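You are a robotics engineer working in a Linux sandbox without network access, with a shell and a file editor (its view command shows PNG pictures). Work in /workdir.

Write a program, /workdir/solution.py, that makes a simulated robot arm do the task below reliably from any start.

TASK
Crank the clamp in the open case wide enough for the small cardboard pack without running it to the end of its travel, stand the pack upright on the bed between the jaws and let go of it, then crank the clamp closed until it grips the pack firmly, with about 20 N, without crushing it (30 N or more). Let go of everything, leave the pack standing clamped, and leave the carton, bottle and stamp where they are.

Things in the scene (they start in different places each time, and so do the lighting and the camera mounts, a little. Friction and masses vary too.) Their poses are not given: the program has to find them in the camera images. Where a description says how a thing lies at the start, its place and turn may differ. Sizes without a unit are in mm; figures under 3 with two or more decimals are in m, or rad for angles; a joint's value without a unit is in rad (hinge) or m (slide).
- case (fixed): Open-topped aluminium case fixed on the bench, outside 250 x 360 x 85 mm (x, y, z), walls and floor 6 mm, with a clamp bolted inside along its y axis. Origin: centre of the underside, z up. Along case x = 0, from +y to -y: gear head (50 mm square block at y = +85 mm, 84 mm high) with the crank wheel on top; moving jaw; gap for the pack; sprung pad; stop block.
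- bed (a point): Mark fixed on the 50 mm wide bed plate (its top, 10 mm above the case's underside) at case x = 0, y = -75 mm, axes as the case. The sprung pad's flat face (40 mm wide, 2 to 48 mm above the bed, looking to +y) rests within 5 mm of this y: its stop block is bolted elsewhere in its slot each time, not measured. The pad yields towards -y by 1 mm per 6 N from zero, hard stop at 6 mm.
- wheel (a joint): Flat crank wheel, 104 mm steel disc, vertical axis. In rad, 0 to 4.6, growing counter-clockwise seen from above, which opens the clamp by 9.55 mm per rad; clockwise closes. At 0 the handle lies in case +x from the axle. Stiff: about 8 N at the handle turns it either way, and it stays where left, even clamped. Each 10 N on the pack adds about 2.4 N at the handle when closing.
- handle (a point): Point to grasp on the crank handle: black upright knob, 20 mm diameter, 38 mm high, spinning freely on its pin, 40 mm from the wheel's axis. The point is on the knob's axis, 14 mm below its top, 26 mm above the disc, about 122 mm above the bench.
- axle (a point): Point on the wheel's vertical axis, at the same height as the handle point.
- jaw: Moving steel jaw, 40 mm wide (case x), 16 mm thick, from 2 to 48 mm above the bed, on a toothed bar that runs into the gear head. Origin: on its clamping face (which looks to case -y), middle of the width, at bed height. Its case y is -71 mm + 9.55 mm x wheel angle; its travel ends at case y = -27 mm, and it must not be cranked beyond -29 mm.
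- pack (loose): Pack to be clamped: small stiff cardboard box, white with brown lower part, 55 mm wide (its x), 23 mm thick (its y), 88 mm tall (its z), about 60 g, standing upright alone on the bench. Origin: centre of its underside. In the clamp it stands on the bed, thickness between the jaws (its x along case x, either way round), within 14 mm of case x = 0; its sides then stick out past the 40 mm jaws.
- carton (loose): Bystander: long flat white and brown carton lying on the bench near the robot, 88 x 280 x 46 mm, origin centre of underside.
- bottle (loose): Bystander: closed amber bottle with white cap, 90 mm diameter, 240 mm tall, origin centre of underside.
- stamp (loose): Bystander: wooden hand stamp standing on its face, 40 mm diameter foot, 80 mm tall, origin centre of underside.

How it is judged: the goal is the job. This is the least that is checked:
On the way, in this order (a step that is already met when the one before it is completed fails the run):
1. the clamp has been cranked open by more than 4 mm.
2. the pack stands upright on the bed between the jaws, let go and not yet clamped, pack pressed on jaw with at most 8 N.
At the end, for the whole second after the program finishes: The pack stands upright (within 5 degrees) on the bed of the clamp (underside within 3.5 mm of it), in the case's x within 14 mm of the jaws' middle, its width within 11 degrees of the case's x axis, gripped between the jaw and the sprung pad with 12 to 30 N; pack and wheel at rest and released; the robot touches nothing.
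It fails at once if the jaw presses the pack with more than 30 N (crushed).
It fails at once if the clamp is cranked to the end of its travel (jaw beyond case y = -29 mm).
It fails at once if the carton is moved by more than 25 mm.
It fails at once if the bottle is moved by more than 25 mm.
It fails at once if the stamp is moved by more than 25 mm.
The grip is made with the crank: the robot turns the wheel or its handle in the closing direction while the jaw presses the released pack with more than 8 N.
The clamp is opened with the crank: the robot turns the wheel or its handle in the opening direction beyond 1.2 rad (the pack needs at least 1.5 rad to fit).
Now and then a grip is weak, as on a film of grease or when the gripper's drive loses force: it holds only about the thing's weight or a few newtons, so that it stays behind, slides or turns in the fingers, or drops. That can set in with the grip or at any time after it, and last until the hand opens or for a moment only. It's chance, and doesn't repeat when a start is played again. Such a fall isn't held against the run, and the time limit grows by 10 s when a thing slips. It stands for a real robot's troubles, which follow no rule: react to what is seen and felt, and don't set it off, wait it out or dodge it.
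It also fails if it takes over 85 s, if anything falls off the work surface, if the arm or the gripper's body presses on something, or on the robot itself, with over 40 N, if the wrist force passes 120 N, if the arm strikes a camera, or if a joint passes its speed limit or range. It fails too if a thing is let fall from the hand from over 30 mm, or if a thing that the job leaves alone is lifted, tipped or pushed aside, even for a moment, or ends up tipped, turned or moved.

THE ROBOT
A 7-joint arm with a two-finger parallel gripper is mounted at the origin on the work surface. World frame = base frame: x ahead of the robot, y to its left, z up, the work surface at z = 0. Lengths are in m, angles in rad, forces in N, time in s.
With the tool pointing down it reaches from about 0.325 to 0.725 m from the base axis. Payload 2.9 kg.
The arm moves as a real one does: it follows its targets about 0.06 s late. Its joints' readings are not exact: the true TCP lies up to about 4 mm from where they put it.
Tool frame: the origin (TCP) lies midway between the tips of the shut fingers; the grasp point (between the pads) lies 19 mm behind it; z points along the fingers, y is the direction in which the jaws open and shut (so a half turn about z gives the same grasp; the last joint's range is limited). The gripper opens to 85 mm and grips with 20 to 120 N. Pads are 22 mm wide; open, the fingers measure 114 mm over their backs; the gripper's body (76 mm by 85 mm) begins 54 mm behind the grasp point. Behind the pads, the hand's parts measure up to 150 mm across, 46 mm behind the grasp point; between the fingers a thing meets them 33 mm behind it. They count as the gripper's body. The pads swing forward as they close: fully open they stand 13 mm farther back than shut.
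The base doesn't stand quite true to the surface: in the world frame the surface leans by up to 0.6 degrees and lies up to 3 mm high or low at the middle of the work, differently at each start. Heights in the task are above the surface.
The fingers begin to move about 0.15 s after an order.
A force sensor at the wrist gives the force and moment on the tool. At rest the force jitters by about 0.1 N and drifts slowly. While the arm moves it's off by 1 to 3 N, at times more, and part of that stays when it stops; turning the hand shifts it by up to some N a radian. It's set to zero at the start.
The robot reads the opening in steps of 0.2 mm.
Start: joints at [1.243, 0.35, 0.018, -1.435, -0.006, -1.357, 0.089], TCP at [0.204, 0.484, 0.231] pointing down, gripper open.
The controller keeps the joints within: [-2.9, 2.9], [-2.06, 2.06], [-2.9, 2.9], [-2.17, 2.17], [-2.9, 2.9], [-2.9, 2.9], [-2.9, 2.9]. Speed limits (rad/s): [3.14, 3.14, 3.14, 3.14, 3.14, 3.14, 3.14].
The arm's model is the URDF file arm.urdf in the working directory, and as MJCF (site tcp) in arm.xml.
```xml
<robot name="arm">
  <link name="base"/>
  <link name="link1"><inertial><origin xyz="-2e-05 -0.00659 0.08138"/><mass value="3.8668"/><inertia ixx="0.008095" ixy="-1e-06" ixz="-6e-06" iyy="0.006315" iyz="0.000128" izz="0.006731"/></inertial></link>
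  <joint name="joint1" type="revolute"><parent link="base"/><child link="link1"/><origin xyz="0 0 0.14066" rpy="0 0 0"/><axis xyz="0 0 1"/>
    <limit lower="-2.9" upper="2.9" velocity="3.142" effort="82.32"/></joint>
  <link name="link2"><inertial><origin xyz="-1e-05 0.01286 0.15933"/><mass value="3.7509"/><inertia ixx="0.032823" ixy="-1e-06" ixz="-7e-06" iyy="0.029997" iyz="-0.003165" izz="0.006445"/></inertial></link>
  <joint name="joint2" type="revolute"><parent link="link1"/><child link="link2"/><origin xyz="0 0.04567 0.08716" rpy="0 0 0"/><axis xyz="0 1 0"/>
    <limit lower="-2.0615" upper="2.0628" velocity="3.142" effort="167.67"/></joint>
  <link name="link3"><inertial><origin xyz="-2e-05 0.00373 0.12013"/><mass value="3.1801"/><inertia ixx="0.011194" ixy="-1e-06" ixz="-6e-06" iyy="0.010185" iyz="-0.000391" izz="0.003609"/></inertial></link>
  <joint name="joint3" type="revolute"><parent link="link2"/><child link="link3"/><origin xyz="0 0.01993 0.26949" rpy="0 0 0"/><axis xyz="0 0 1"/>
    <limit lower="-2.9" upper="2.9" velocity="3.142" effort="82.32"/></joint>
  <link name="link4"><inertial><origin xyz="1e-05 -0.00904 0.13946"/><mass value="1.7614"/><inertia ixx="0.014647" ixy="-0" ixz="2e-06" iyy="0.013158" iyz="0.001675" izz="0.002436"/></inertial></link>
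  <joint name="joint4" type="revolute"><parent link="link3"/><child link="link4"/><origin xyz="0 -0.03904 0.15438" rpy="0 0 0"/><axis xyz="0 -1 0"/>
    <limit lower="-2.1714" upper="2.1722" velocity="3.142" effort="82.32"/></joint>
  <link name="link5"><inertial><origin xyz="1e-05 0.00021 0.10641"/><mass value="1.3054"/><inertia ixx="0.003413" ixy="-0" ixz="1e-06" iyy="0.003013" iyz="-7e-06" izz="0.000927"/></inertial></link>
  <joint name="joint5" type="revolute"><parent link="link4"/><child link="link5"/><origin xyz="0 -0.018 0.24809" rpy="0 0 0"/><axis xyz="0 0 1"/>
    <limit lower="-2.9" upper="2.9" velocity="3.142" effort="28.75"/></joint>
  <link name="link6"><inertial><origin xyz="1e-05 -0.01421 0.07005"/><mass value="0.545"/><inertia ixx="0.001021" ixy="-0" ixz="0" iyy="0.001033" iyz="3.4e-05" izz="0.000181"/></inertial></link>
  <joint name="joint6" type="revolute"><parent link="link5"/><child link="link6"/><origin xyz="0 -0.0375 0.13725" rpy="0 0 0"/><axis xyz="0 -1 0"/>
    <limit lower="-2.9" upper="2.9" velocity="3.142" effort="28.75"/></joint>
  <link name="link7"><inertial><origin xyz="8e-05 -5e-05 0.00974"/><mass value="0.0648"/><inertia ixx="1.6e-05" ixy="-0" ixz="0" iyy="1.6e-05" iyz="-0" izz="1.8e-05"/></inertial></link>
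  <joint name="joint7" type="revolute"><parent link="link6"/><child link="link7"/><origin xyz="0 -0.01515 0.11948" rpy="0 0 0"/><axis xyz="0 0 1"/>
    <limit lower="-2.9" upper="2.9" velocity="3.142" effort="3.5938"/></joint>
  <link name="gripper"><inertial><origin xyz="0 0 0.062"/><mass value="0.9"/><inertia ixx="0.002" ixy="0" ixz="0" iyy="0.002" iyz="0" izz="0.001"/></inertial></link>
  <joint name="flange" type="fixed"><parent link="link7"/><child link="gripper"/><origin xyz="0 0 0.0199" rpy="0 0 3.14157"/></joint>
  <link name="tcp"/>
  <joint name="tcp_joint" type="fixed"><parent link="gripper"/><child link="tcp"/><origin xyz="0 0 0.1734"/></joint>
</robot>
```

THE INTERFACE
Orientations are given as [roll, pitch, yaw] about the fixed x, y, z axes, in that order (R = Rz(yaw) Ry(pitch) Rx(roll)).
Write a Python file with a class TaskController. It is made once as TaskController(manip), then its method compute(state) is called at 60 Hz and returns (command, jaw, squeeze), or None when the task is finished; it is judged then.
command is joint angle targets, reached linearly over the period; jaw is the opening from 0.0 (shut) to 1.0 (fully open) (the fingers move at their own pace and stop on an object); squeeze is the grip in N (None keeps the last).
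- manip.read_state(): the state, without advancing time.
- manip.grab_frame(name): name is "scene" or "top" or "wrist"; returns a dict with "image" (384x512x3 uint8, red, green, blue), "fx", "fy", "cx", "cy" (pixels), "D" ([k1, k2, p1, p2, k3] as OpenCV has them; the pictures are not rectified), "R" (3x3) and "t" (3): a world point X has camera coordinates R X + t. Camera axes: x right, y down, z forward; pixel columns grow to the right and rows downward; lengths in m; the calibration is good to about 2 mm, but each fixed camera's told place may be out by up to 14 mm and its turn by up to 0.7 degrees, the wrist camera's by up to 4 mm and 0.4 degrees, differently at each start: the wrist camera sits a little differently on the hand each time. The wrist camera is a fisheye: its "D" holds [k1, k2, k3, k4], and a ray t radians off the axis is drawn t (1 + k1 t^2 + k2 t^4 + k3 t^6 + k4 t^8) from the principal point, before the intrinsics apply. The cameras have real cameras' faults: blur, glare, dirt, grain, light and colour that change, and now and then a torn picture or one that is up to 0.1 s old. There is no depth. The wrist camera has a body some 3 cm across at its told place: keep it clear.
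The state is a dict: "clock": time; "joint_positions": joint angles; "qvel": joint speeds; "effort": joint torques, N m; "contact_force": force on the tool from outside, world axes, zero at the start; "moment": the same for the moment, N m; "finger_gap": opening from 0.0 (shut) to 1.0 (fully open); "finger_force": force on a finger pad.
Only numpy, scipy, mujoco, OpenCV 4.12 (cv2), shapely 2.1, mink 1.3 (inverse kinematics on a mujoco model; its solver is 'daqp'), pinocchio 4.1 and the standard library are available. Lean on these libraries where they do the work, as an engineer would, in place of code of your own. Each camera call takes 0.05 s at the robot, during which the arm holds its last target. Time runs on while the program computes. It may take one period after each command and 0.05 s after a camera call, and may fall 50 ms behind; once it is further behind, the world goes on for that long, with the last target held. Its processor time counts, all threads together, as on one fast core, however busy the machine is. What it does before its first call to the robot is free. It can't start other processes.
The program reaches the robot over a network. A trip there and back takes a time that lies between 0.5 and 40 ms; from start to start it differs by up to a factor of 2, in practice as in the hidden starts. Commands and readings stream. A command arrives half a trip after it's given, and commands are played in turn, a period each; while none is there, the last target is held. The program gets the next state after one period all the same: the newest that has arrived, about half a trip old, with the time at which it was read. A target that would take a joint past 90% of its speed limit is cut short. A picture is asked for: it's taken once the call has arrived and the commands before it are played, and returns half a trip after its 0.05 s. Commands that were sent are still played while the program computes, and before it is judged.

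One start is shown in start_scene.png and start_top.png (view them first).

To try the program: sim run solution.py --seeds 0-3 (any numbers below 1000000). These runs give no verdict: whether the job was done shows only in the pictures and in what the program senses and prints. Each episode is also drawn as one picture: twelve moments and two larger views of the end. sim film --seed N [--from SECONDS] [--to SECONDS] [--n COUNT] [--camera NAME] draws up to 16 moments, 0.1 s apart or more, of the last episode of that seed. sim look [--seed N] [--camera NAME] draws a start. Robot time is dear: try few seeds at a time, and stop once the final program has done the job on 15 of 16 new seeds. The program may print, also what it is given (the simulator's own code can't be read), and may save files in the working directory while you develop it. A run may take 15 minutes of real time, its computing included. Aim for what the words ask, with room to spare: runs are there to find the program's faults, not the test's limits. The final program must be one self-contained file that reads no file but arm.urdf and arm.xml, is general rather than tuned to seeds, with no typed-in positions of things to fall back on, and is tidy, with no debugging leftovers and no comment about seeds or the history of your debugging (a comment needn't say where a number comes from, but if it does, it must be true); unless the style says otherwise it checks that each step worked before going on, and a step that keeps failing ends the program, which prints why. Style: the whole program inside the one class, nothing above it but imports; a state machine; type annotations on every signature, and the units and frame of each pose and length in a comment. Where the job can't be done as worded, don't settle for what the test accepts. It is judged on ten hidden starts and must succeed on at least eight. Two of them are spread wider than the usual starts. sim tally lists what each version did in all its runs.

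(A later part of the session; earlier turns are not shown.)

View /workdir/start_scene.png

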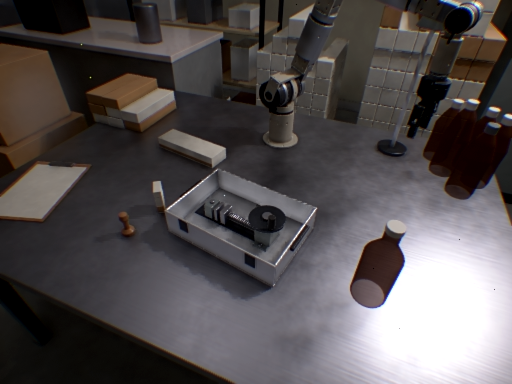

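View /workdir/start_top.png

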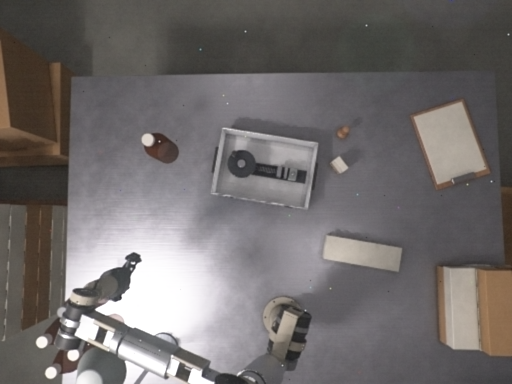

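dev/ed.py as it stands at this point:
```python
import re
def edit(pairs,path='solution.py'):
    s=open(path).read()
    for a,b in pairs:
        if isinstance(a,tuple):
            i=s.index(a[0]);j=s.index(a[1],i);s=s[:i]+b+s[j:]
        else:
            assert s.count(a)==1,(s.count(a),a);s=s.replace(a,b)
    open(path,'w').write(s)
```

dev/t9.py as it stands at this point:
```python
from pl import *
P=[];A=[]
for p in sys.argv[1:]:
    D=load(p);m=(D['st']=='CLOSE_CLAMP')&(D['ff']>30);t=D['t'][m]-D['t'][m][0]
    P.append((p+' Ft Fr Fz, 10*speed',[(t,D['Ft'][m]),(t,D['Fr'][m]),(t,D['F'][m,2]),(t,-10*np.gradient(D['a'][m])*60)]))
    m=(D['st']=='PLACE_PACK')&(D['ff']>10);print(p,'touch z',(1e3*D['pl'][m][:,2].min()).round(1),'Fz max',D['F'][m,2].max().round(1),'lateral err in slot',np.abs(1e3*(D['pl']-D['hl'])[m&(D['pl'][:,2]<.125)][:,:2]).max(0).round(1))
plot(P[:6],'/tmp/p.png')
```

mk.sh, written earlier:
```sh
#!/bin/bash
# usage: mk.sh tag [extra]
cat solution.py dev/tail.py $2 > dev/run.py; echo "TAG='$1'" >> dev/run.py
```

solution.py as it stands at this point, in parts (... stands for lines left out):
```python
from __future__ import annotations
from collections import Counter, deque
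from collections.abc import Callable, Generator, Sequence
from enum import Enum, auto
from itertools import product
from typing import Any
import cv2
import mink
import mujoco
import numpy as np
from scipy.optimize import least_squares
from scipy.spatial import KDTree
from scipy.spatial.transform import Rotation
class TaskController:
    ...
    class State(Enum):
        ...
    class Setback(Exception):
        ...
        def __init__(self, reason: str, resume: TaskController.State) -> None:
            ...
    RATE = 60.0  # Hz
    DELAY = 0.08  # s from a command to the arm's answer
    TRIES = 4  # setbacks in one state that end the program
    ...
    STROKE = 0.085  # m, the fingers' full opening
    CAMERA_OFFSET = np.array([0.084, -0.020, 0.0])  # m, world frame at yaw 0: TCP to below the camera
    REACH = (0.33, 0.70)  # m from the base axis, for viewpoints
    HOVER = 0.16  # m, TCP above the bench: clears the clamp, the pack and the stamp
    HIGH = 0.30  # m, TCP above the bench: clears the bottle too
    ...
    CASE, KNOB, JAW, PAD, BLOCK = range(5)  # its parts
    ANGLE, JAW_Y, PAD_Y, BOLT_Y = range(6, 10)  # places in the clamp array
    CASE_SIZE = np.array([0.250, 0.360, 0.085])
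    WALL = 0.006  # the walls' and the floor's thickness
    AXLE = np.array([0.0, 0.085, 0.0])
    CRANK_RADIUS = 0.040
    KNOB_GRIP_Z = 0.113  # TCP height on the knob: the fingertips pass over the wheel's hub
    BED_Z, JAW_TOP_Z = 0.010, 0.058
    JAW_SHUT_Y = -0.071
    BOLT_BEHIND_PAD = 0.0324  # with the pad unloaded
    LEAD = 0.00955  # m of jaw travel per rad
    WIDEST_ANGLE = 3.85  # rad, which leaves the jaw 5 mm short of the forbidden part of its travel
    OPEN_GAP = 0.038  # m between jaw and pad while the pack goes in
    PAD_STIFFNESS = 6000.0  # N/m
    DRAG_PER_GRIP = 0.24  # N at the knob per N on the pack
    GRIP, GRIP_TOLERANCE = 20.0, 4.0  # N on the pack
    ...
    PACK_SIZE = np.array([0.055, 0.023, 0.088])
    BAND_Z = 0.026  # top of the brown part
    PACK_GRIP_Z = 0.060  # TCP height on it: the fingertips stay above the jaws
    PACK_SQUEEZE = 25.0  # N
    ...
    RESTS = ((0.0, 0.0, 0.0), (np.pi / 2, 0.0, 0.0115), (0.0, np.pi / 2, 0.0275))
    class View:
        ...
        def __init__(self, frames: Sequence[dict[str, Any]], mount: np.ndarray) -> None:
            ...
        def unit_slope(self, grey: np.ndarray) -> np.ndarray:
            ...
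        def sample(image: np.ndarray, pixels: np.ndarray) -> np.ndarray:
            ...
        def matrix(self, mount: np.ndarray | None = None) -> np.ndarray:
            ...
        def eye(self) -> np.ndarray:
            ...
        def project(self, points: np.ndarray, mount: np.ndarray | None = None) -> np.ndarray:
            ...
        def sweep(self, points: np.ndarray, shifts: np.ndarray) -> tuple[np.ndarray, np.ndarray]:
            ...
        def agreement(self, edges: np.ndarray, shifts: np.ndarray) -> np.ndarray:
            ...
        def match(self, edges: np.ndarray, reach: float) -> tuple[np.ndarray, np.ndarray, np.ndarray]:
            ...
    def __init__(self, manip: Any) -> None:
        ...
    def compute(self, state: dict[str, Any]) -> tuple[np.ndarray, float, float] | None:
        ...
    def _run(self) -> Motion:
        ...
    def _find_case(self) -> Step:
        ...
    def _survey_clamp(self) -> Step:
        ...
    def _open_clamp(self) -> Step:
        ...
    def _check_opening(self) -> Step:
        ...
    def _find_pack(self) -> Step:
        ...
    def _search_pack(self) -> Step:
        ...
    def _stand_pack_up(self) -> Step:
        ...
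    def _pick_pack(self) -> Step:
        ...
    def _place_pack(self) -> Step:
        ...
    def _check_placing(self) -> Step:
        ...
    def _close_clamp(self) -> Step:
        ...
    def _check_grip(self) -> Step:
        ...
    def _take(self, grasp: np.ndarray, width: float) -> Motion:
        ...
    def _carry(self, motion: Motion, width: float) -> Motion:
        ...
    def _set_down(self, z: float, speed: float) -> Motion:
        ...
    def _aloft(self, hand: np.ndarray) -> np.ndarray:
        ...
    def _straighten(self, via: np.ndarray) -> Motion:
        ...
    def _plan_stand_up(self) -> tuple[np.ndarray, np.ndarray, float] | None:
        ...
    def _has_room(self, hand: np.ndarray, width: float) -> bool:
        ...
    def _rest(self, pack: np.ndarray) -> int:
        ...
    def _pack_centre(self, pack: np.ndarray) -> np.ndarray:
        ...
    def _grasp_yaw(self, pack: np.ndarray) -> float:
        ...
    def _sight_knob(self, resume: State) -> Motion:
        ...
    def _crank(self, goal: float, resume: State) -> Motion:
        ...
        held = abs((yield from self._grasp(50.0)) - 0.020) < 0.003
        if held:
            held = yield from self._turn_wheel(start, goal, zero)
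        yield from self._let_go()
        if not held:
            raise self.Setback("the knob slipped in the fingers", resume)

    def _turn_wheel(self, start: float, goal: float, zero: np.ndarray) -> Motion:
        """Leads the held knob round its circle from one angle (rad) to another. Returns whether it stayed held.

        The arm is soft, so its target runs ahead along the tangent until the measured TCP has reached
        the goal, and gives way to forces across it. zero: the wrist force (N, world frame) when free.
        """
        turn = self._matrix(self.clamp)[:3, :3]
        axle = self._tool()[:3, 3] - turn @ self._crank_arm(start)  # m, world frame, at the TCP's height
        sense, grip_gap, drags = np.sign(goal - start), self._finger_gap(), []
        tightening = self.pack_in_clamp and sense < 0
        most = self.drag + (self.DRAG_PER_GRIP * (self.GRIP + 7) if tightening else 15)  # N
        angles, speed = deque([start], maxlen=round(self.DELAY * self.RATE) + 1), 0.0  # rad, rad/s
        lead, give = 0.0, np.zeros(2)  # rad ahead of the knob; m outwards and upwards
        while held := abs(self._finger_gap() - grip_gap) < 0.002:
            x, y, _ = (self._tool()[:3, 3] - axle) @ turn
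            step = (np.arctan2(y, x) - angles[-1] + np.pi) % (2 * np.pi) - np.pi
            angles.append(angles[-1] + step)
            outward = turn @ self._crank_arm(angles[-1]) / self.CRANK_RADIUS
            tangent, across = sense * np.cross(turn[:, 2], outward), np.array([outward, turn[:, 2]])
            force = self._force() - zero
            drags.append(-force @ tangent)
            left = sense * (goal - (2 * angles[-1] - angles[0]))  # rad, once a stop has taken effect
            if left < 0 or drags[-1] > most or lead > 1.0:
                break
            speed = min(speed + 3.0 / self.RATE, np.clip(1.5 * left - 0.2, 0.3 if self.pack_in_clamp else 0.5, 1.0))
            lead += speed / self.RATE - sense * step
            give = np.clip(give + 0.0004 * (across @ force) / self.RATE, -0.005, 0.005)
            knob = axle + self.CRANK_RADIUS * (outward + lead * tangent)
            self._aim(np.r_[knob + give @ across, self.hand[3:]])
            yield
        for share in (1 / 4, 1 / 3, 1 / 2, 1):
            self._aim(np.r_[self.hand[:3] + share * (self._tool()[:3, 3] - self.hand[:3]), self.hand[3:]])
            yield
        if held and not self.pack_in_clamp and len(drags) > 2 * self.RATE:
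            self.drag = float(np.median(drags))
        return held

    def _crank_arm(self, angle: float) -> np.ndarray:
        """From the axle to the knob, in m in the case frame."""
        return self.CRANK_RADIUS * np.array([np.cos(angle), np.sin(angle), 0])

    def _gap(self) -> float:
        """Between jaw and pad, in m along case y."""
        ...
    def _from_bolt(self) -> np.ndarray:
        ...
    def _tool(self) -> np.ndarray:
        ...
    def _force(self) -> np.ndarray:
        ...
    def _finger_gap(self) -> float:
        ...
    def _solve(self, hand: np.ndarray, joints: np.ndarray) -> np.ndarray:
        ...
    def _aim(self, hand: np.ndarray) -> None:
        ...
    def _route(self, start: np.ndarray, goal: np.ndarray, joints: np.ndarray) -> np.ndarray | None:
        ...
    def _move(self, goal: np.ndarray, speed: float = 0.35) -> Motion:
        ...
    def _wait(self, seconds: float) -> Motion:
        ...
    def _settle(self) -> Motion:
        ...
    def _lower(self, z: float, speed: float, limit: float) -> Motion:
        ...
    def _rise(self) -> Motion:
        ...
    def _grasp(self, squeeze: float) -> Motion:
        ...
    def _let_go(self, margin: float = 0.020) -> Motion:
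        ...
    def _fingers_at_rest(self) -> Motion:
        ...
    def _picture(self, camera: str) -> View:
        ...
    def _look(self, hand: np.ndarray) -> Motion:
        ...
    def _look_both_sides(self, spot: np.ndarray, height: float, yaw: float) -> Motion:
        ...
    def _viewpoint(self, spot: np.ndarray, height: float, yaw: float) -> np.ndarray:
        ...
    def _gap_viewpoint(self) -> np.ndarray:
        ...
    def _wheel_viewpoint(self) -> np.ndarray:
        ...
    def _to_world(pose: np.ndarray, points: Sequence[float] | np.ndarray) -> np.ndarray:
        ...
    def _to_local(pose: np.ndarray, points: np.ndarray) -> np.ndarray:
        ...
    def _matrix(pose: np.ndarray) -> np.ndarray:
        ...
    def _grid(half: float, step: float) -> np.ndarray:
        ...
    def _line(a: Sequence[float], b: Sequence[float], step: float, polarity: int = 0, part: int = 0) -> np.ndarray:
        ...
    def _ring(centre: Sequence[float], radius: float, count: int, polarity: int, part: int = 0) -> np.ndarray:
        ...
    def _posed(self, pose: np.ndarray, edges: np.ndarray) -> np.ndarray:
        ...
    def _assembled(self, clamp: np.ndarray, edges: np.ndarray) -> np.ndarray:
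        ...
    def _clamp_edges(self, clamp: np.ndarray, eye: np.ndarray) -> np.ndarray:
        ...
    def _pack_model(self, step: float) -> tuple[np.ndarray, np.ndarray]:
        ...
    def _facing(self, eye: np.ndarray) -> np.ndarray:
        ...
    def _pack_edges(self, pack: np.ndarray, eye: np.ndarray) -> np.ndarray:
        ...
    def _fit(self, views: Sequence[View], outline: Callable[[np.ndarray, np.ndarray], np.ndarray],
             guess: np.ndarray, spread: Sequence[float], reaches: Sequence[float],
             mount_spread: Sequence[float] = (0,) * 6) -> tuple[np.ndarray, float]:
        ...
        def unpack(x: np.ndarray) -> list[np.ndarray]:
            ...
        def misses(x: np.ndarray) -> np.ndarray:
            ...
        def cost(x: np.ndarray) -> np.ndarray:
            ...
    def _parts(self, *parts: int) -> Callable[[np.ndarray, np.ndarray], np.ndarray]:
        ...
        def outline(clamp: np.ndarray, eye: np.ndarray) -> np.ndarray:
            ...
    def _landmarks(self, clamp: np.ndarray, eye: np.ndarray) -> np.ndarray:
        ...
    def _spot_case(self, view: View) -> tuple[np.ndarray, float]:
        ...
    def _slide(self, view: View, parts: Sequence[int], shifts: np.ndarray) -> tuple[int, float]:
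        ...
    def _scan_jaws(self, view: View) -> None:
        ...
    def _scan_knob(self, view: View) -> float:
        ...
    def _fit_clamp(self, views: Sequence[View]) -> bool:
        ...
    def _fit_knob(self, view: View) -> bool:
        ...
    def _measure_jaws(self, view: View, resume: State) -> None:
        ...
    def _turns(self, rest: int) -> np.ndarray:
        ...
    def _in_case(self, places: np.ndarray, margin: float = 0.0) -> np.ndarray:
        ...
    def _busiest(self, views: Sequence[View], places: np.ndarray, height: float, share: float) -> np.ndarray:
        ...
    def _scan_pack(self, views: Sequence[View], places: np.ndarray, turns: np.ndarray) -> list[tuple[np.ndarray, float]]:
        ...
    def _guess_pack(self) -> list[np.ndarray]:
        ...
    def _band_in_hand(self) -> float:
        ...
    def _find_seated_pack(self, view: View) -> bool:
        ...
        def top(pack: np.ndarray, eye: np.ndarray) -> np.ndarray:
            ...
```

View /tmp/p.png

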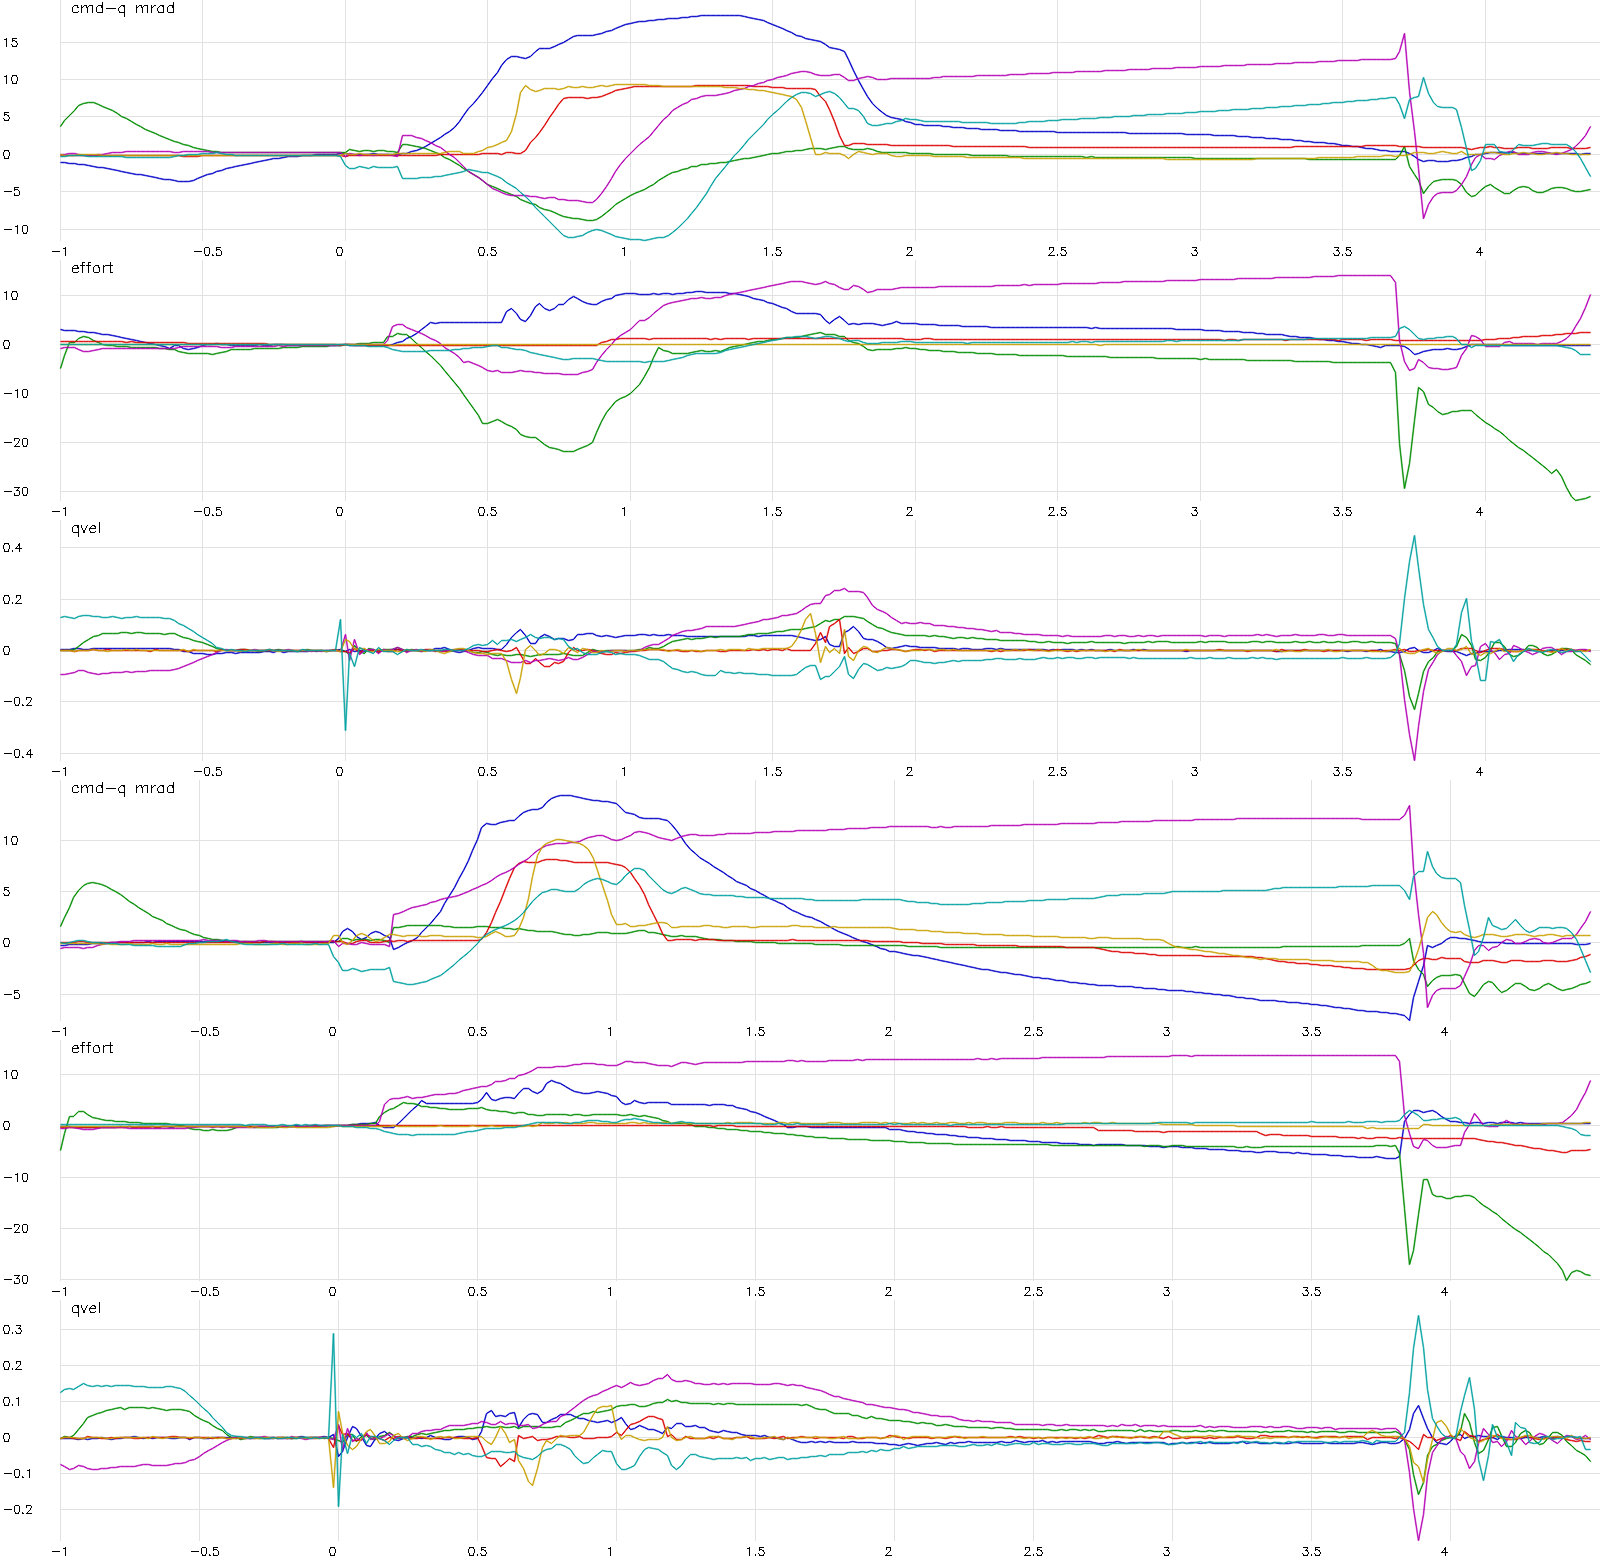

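```bash
cd /workdir; cat > /tmp/e4.py <<'EOF'
import sys;sys.path.insert(0,'dev')
from ed import edit
edit([
(('    def _turn_wheel','    def _crank_arm'),'''    def _turn_wheel(self, start: float, goal: float, zero: np.ndarray) -> Motion:
        """Leads the held knob round its circle from one angle (rad) to another. Returns whether it stayed held.

        The arm is soft and has backlash, so its target drifts along the circle's tangent, giving way to
        forces across it, until the measured TCP is at the goal. zero: the free hand's force (N, world frame).
        """
        turn = self._matrix(self.clamp)[:3, :3]
        axle = self._tool()[:3, 3] - turn @ self._crank_arm(start)  # m, world frame, at the TCP's height
        sense, grip_gap, drags = np.sign(goal - start), self._finger_gap(), []
        tightening = self.pack_in_clamp and sense < 0
        most = self.drag + (self.DRAG_PER_GRIP * (self.GRIP + 7) if tightening else 15)  # N
        angles, speed = deque([start], maxlen=round(self.DELAY * self.RATE) + 1), 0.0  # rad, rad/s
        while held := abs(self._finger_gap() - grip_gap) < 0.002:
            tcp, force = self._tool()[:3, 3], self._force() - zero
            x, y, _ = (tcp - axle) @ turn
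            angles.append(angles[-1] + (np.arctan2(y, x) - angles[-1] + np.pi) % (2 * np.pi) - np.pi)
            angle = 2 * angles[-1] - angles[0]  # by the time this command takes effect
            outward = turn @ self._crank_arm(angle) / self.CRANK_RADIUS
            tangent, left = sense * np.cross(turn[:, 2], outward), sense * (goal - angle)
            drags.append(-force @ tangent)
            if left < 0 or drags[-1] > most or np.linalg.norm(self.hand[:3] - tcp) > 0.04:
                break
            speed = min(speed + 3.0 / self.RATE, np.clip(1.5 * left - 0.2, 0.3 if self.pack_in_clamp else 0.5, 1.0))
            give = 0.0010 * (force @ outward) * outward + [0, 0, 0.0004 * force[2]]  # m/s
            self._aim(self.hand + np.r_[self.CRANK_RADIUS * speed * tangent + give, 0, 0] / self.RATE)
            yield
        for share in (1 / 4, 1 / 3, 1 / 2, 1):  # takes the strain off before the fingers open
            self._aim(self.hand + np.r_[share * (self._tool()[:2, 3] - self.hand[:2]), 0, 0, 0])
            yield
        if held and not self.pack_in_clamp and len(drags) > 2 * self.RATE:
            self.drag = float(np.median(drags))
        return held

''')])
EOF
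python /tmp/e4.py; dev/mk.sh d; sim run dev/run.py --seeds 11-14 | grep -v "FIND_CASE\|PICK_PACK 2\|PLACE_PACK 2\|drawn"; python dev/t9.py dev/data/r_d*
```

View /tmp/p.png

```text
seed 11: ran (45.83 s, 0.57 s of it while the program computed)
  peaks (forces smoothed over 0.04 s; joint_speed as a share of its limit): {'wrist_N': 14.77, 'joint_speed': 0.77}
  printed:
      SURVEY_CLAMP 0.0-7.0 ang 0.429 jaw -67.25 (by ang -66.91) pad -71.13 p-b 31.98 gap 3.88 q [0.89, 0.85]
        case [ 0.439   0.1225 -0.0067 -0.003  -0.0011 -0.3246] mount [-0.001  -0.0014 -0.0036 -0.0027  0.0044  0.0048]
      OPEN_CLAMP 7.0-15.8 ang 0.421 jaw -67.25 (by ang -66.98) pad -71.13 p-b 31.98 gap 3.88 q [0.9, 0.68]
      CHECK_OPENING 15.8-17.4 ang 0.421 jaw -34.23 (by ang -66.98) pad -71.36 p-b 32.04 gap 37.13 q [0.83, 0.98]
      FIND_PACK 17.4-21.8 ang 0.421 jaw -34.23 (by ang -66.98) pad -71.36 p-b 32.04 gap 37.13 q [0.9, 0.92, 0.51]
        pack [ 3.8200e-01 -2.7410e-01 -1.7000e-03  0.0000e+00  0.0000e+00  2.5189e+00]
        band 42.2 ff 27.3 gap 22.4
        band 42.5 ff 27.1 gap 22.4
      CHECK_PLACING 31.5-32.5 ang 0.421 jaw -34.17 (by ang -66.98) pad -71.45 p-b 31.94 gap 37.28 q [0.99, 0.83, 0.97]
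      CLOSE_CLAMP 32.5-42.0 ang 3.856 jaw -34.17 (by ang -34.17) pad -71.45 p-b 31.94 gap 37.28 q [0.92, 0.77]
        by jaw/pad N [17.9 17.8] drag 8.0 pack [  0.4 -63.2  10. ]
      CHECK_GRIP 42.0-44.2 ang 3.856 jaw -51.47 (by ang -34.17) pad -74.60 p-b 28.98 gap 23.13 q [0.97, 0.86, 0.97]
    Done at 44.2 s: the pack is held with 17.9 N.
      saved dev/data/r_d_0.44_0.12.pkl
seed 12: ran (48.73 s, 0.57 s of it while the program computed)
  peaks (forces smoothed over 0.04 s; joint_speed as a share of its limit): {'wrist_N': 14.01, 'joint_speed': 0.77}
  printed:
      SURVEY_CLAMP 0.0-7.4 ang 0.545 jaw -66.69 (by ang -65.79) pad -78.73 p-b 32.41 gap 12.04 q [0.92, 0.88]
        case [ 0.6012  0.1655 -0.0012 -0.0027 -0.0019 -0.2209] mount [-0.0007  0.0023  0.0002 -0.0026 -0.0043  0.0007]
      OPEN_CLAMP 7.4-15.8 ang 0.548 jaw -66.69 (by ang -65.77) pad -78.73 p-b 32.41 gap 12.04 q [0.9, 0.75]
      CHECK_OPENING 15.8-17.7 ang 0.548 jaw -40.78 (by ang -65.77) pad -78.94 p-b 32.59 gap 38.16 q [0.83, 0.96]
      FIND_PACK 17.7-22.1 ang 0.548 jaw -40.78 (by ang -65.77) pad -78.94 p-b 32.59 gap 38.16 q [0.96, 0.92, 0.53]
        pack [ 5.9990e-01 -3.6980e-01 -6.0000e-04  0.0000e+00  0.0000e+00  1.9138e+00]
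        band 36.4 ff 27.8 gap 22.4
        band 35.9 ff 27.7 gap 22.4
      CHECK_PLACING 32.9-34.0 ang 0.548 jaw -40.39 (by ang -65.77) pad -79.11 p-b 32.44 gap 38.71 q [0.94, 0.86, 1.0]
      CLOSE_CLAMP 34.0-45.0 ang 3.254 jaw -40.39 (by ang -39.93) pad -79.11 p-b 32.44 gap 38.71 q [0.92, 0.69]
        by jaw/pad N [18.5 19.7] drag 8.0 pack [ -0.3 -70.4  10. ]
      CHECK_GRIP 45.0-47.1 ang 3.254 jaw -58.52 (by ang -39.93) pad -82.27 p-b 29.16 gap 23.75 q [0.96, 0.88, 0.97]
    Done at 47.1 s: the pack is held with 19.1 N.
      saved dev/data/r_d_0.60_0.17.pkl
seed 13: ran (47.71 s, 0.53 s of it while the program computed)
  peaks (forces smoothed over 0.04 s; joint_speed as a share of its limit): {'wrist_N': 15.21, 'joint_speed': 0.77}
  printed:
      SURVEY_CLAMP 0.0-7.3 ang 0.353 jaw -67.69 (by ang -67.63) pad -71.37 p-b 32.16 gap 3.68 q [0.83, 0.84]
        case [ 0.5012  0.1294 -0.0022  0.002   0.0078 -0.1633] mount [-0.0021  0.0006 -0.0008  0.0024  0.002   0.0018]
      OPEN_CLAMP 7.3-16.3 ang 0.364 jaw -67.69 (by ang -67.52) pad -71.37 p-b 32.16 gap 3.68 q [0.76, 0.81]
      CHECK_OPENING 16.3-18.0 ang 0.364 jaw -34.52 (by ang -67.52) pad -71.33 p-b 32.25 gap 36.81 q [0.77, 0.98]
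      FIND_PACK 18.0-22.6 ang 0.364 jaw -34.52 (by ang -67.52) pad -71.33 p-b 32.25 gap 36.81 q [0.82, 0.96, 0.7]
        pack [ 5.2920e-01 -2.4430e-01 -5.0000e-04  0.0000e+00  0.0000e+00  1.6034e+00]
        band 41.2 ff 26.4 gap 22.4
        band 41.0 ff 26.2 gap 22.4
      CHECK_PLACING 32.8-33.7 ang 0.364 jaw -34.26 (by ang -67.52) pad -71.56 p-b 32.05 gap 37.30 q [0.7, 0.76, 0.98]
      CLOSE_CLAMP 33.7-43.9 ang 3.834 jaw -34.26 (by ang -34.38) pad -71.56 p-b 32.05 gap 37.30 q [0.76, 0.6]
        by jaw/pad N [18.3 16.6] drag 8.0 pack [ -0.2 -63.5  10. ]
      CHECK_GRIP 43.9-46.1 ang 3.834 jaw -51.14 (by ang -34.38) pad -74.35 p-b 29.28 gap 23.22 q [0.73, 0.8, 0.94]
    Done at 46.1 s: the pack is held with 17.4 N.
      saved dev/data/r_d_0.50_0.13.pkl
seed 14: ran (47.15 s, 0.53 s of it while the program computed)
  peaks (forces smoothed over 0.04 s; joint_speed as a share of its limit): {'wrist_N': 14.84, 'joint_speed': 0.78}
  printed:
      SURVEY_CLAMP 0.0-7.5 ang 0.707 jaw -64.54 (by ang -64.25) pad -75.16 p-b 32.08 gap 10.63 q [0.92, 0.88]
        case [ 0.6278  0.1699 -0.0029 -0.0033 -0.0011  0.2505] mount [-0.0023  0.0005 -0.0012 -0.0017 -0.0022 -0.0055]
      OPEN_CLAMP 7.5-15.8 ang 0.707 jaw -64.54 (by ang -64.25) pad -75.16 p-b 32.08 gap 10.63 q [0.9, 0.73]
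      CHECK_OPENING 15.8-17.4 ang 0.707 jaw -37.30 (by ang -64.25) pad -75.47 p-b 32.08 gap 38.17 q [0.74, 0.99]
      FIND_PACK 17.4-21.4 ang 0.707 jaw -37.30 (by ang -64.25) pad -75.47 p-b 32.08 gap 38.17 q [0.9, 0.93, 0.57]
        pack [ 0.6231 -0.238   0.0008  0.      0.      0.1396]
        band 41.6 ff 26.4 gap 22.4
        band 41.4 ff 26.3 gap 22.4
      CHECK_PLACING 32.1-33.3 ang 0.707 jaw -37.52 (by ang -64.25) pad -75.64 p-b 32.11 gap 38.12 q [0.97, 0.81, 0.99]
      CLOSE_CLAMP 33.3-43.7 ang 3.573 jaw -37.52 (by ang -36.88) pad -75.64 p-b 32.11 gap 38.12 q [0.91, 0.41]
        by jaw/pad N [18.  20.1] drag 8.0 pack [  0.4 -67.5  10. ]
      CHECK_GRIP 43.7-45.5 ang 3.573 jaw -55.64 (by ang -36.88) pad -78.94 p-b 28.76 gap 23.30 q [0.9, 0.89, 0.99]
    Done at 45.5 s: the pack is held with 19.0 N.
      saved dev/data/r_d_0.63_0.17.pkl
4 run
dev/data/r_d_0.44_0.12.pkl touch z 73.6 Fz max 10.8 lateral err in slot [0.5 0.7]
dev/data/r_d_0.50_0.13.pkl touch z 70.8 Fz max 2.1 lateral err in slot [0.3 0.2]
dev/data/r_d_0.60_0.17.pkl touch z 67.8 Fz max 6.8 lateral err in slot [0.2 0.2]
dev/data/r_d_0.63_0.17.pkl touch z 71.9 Fz max 7.2 lateral err in slot [0.3 0.3]
```

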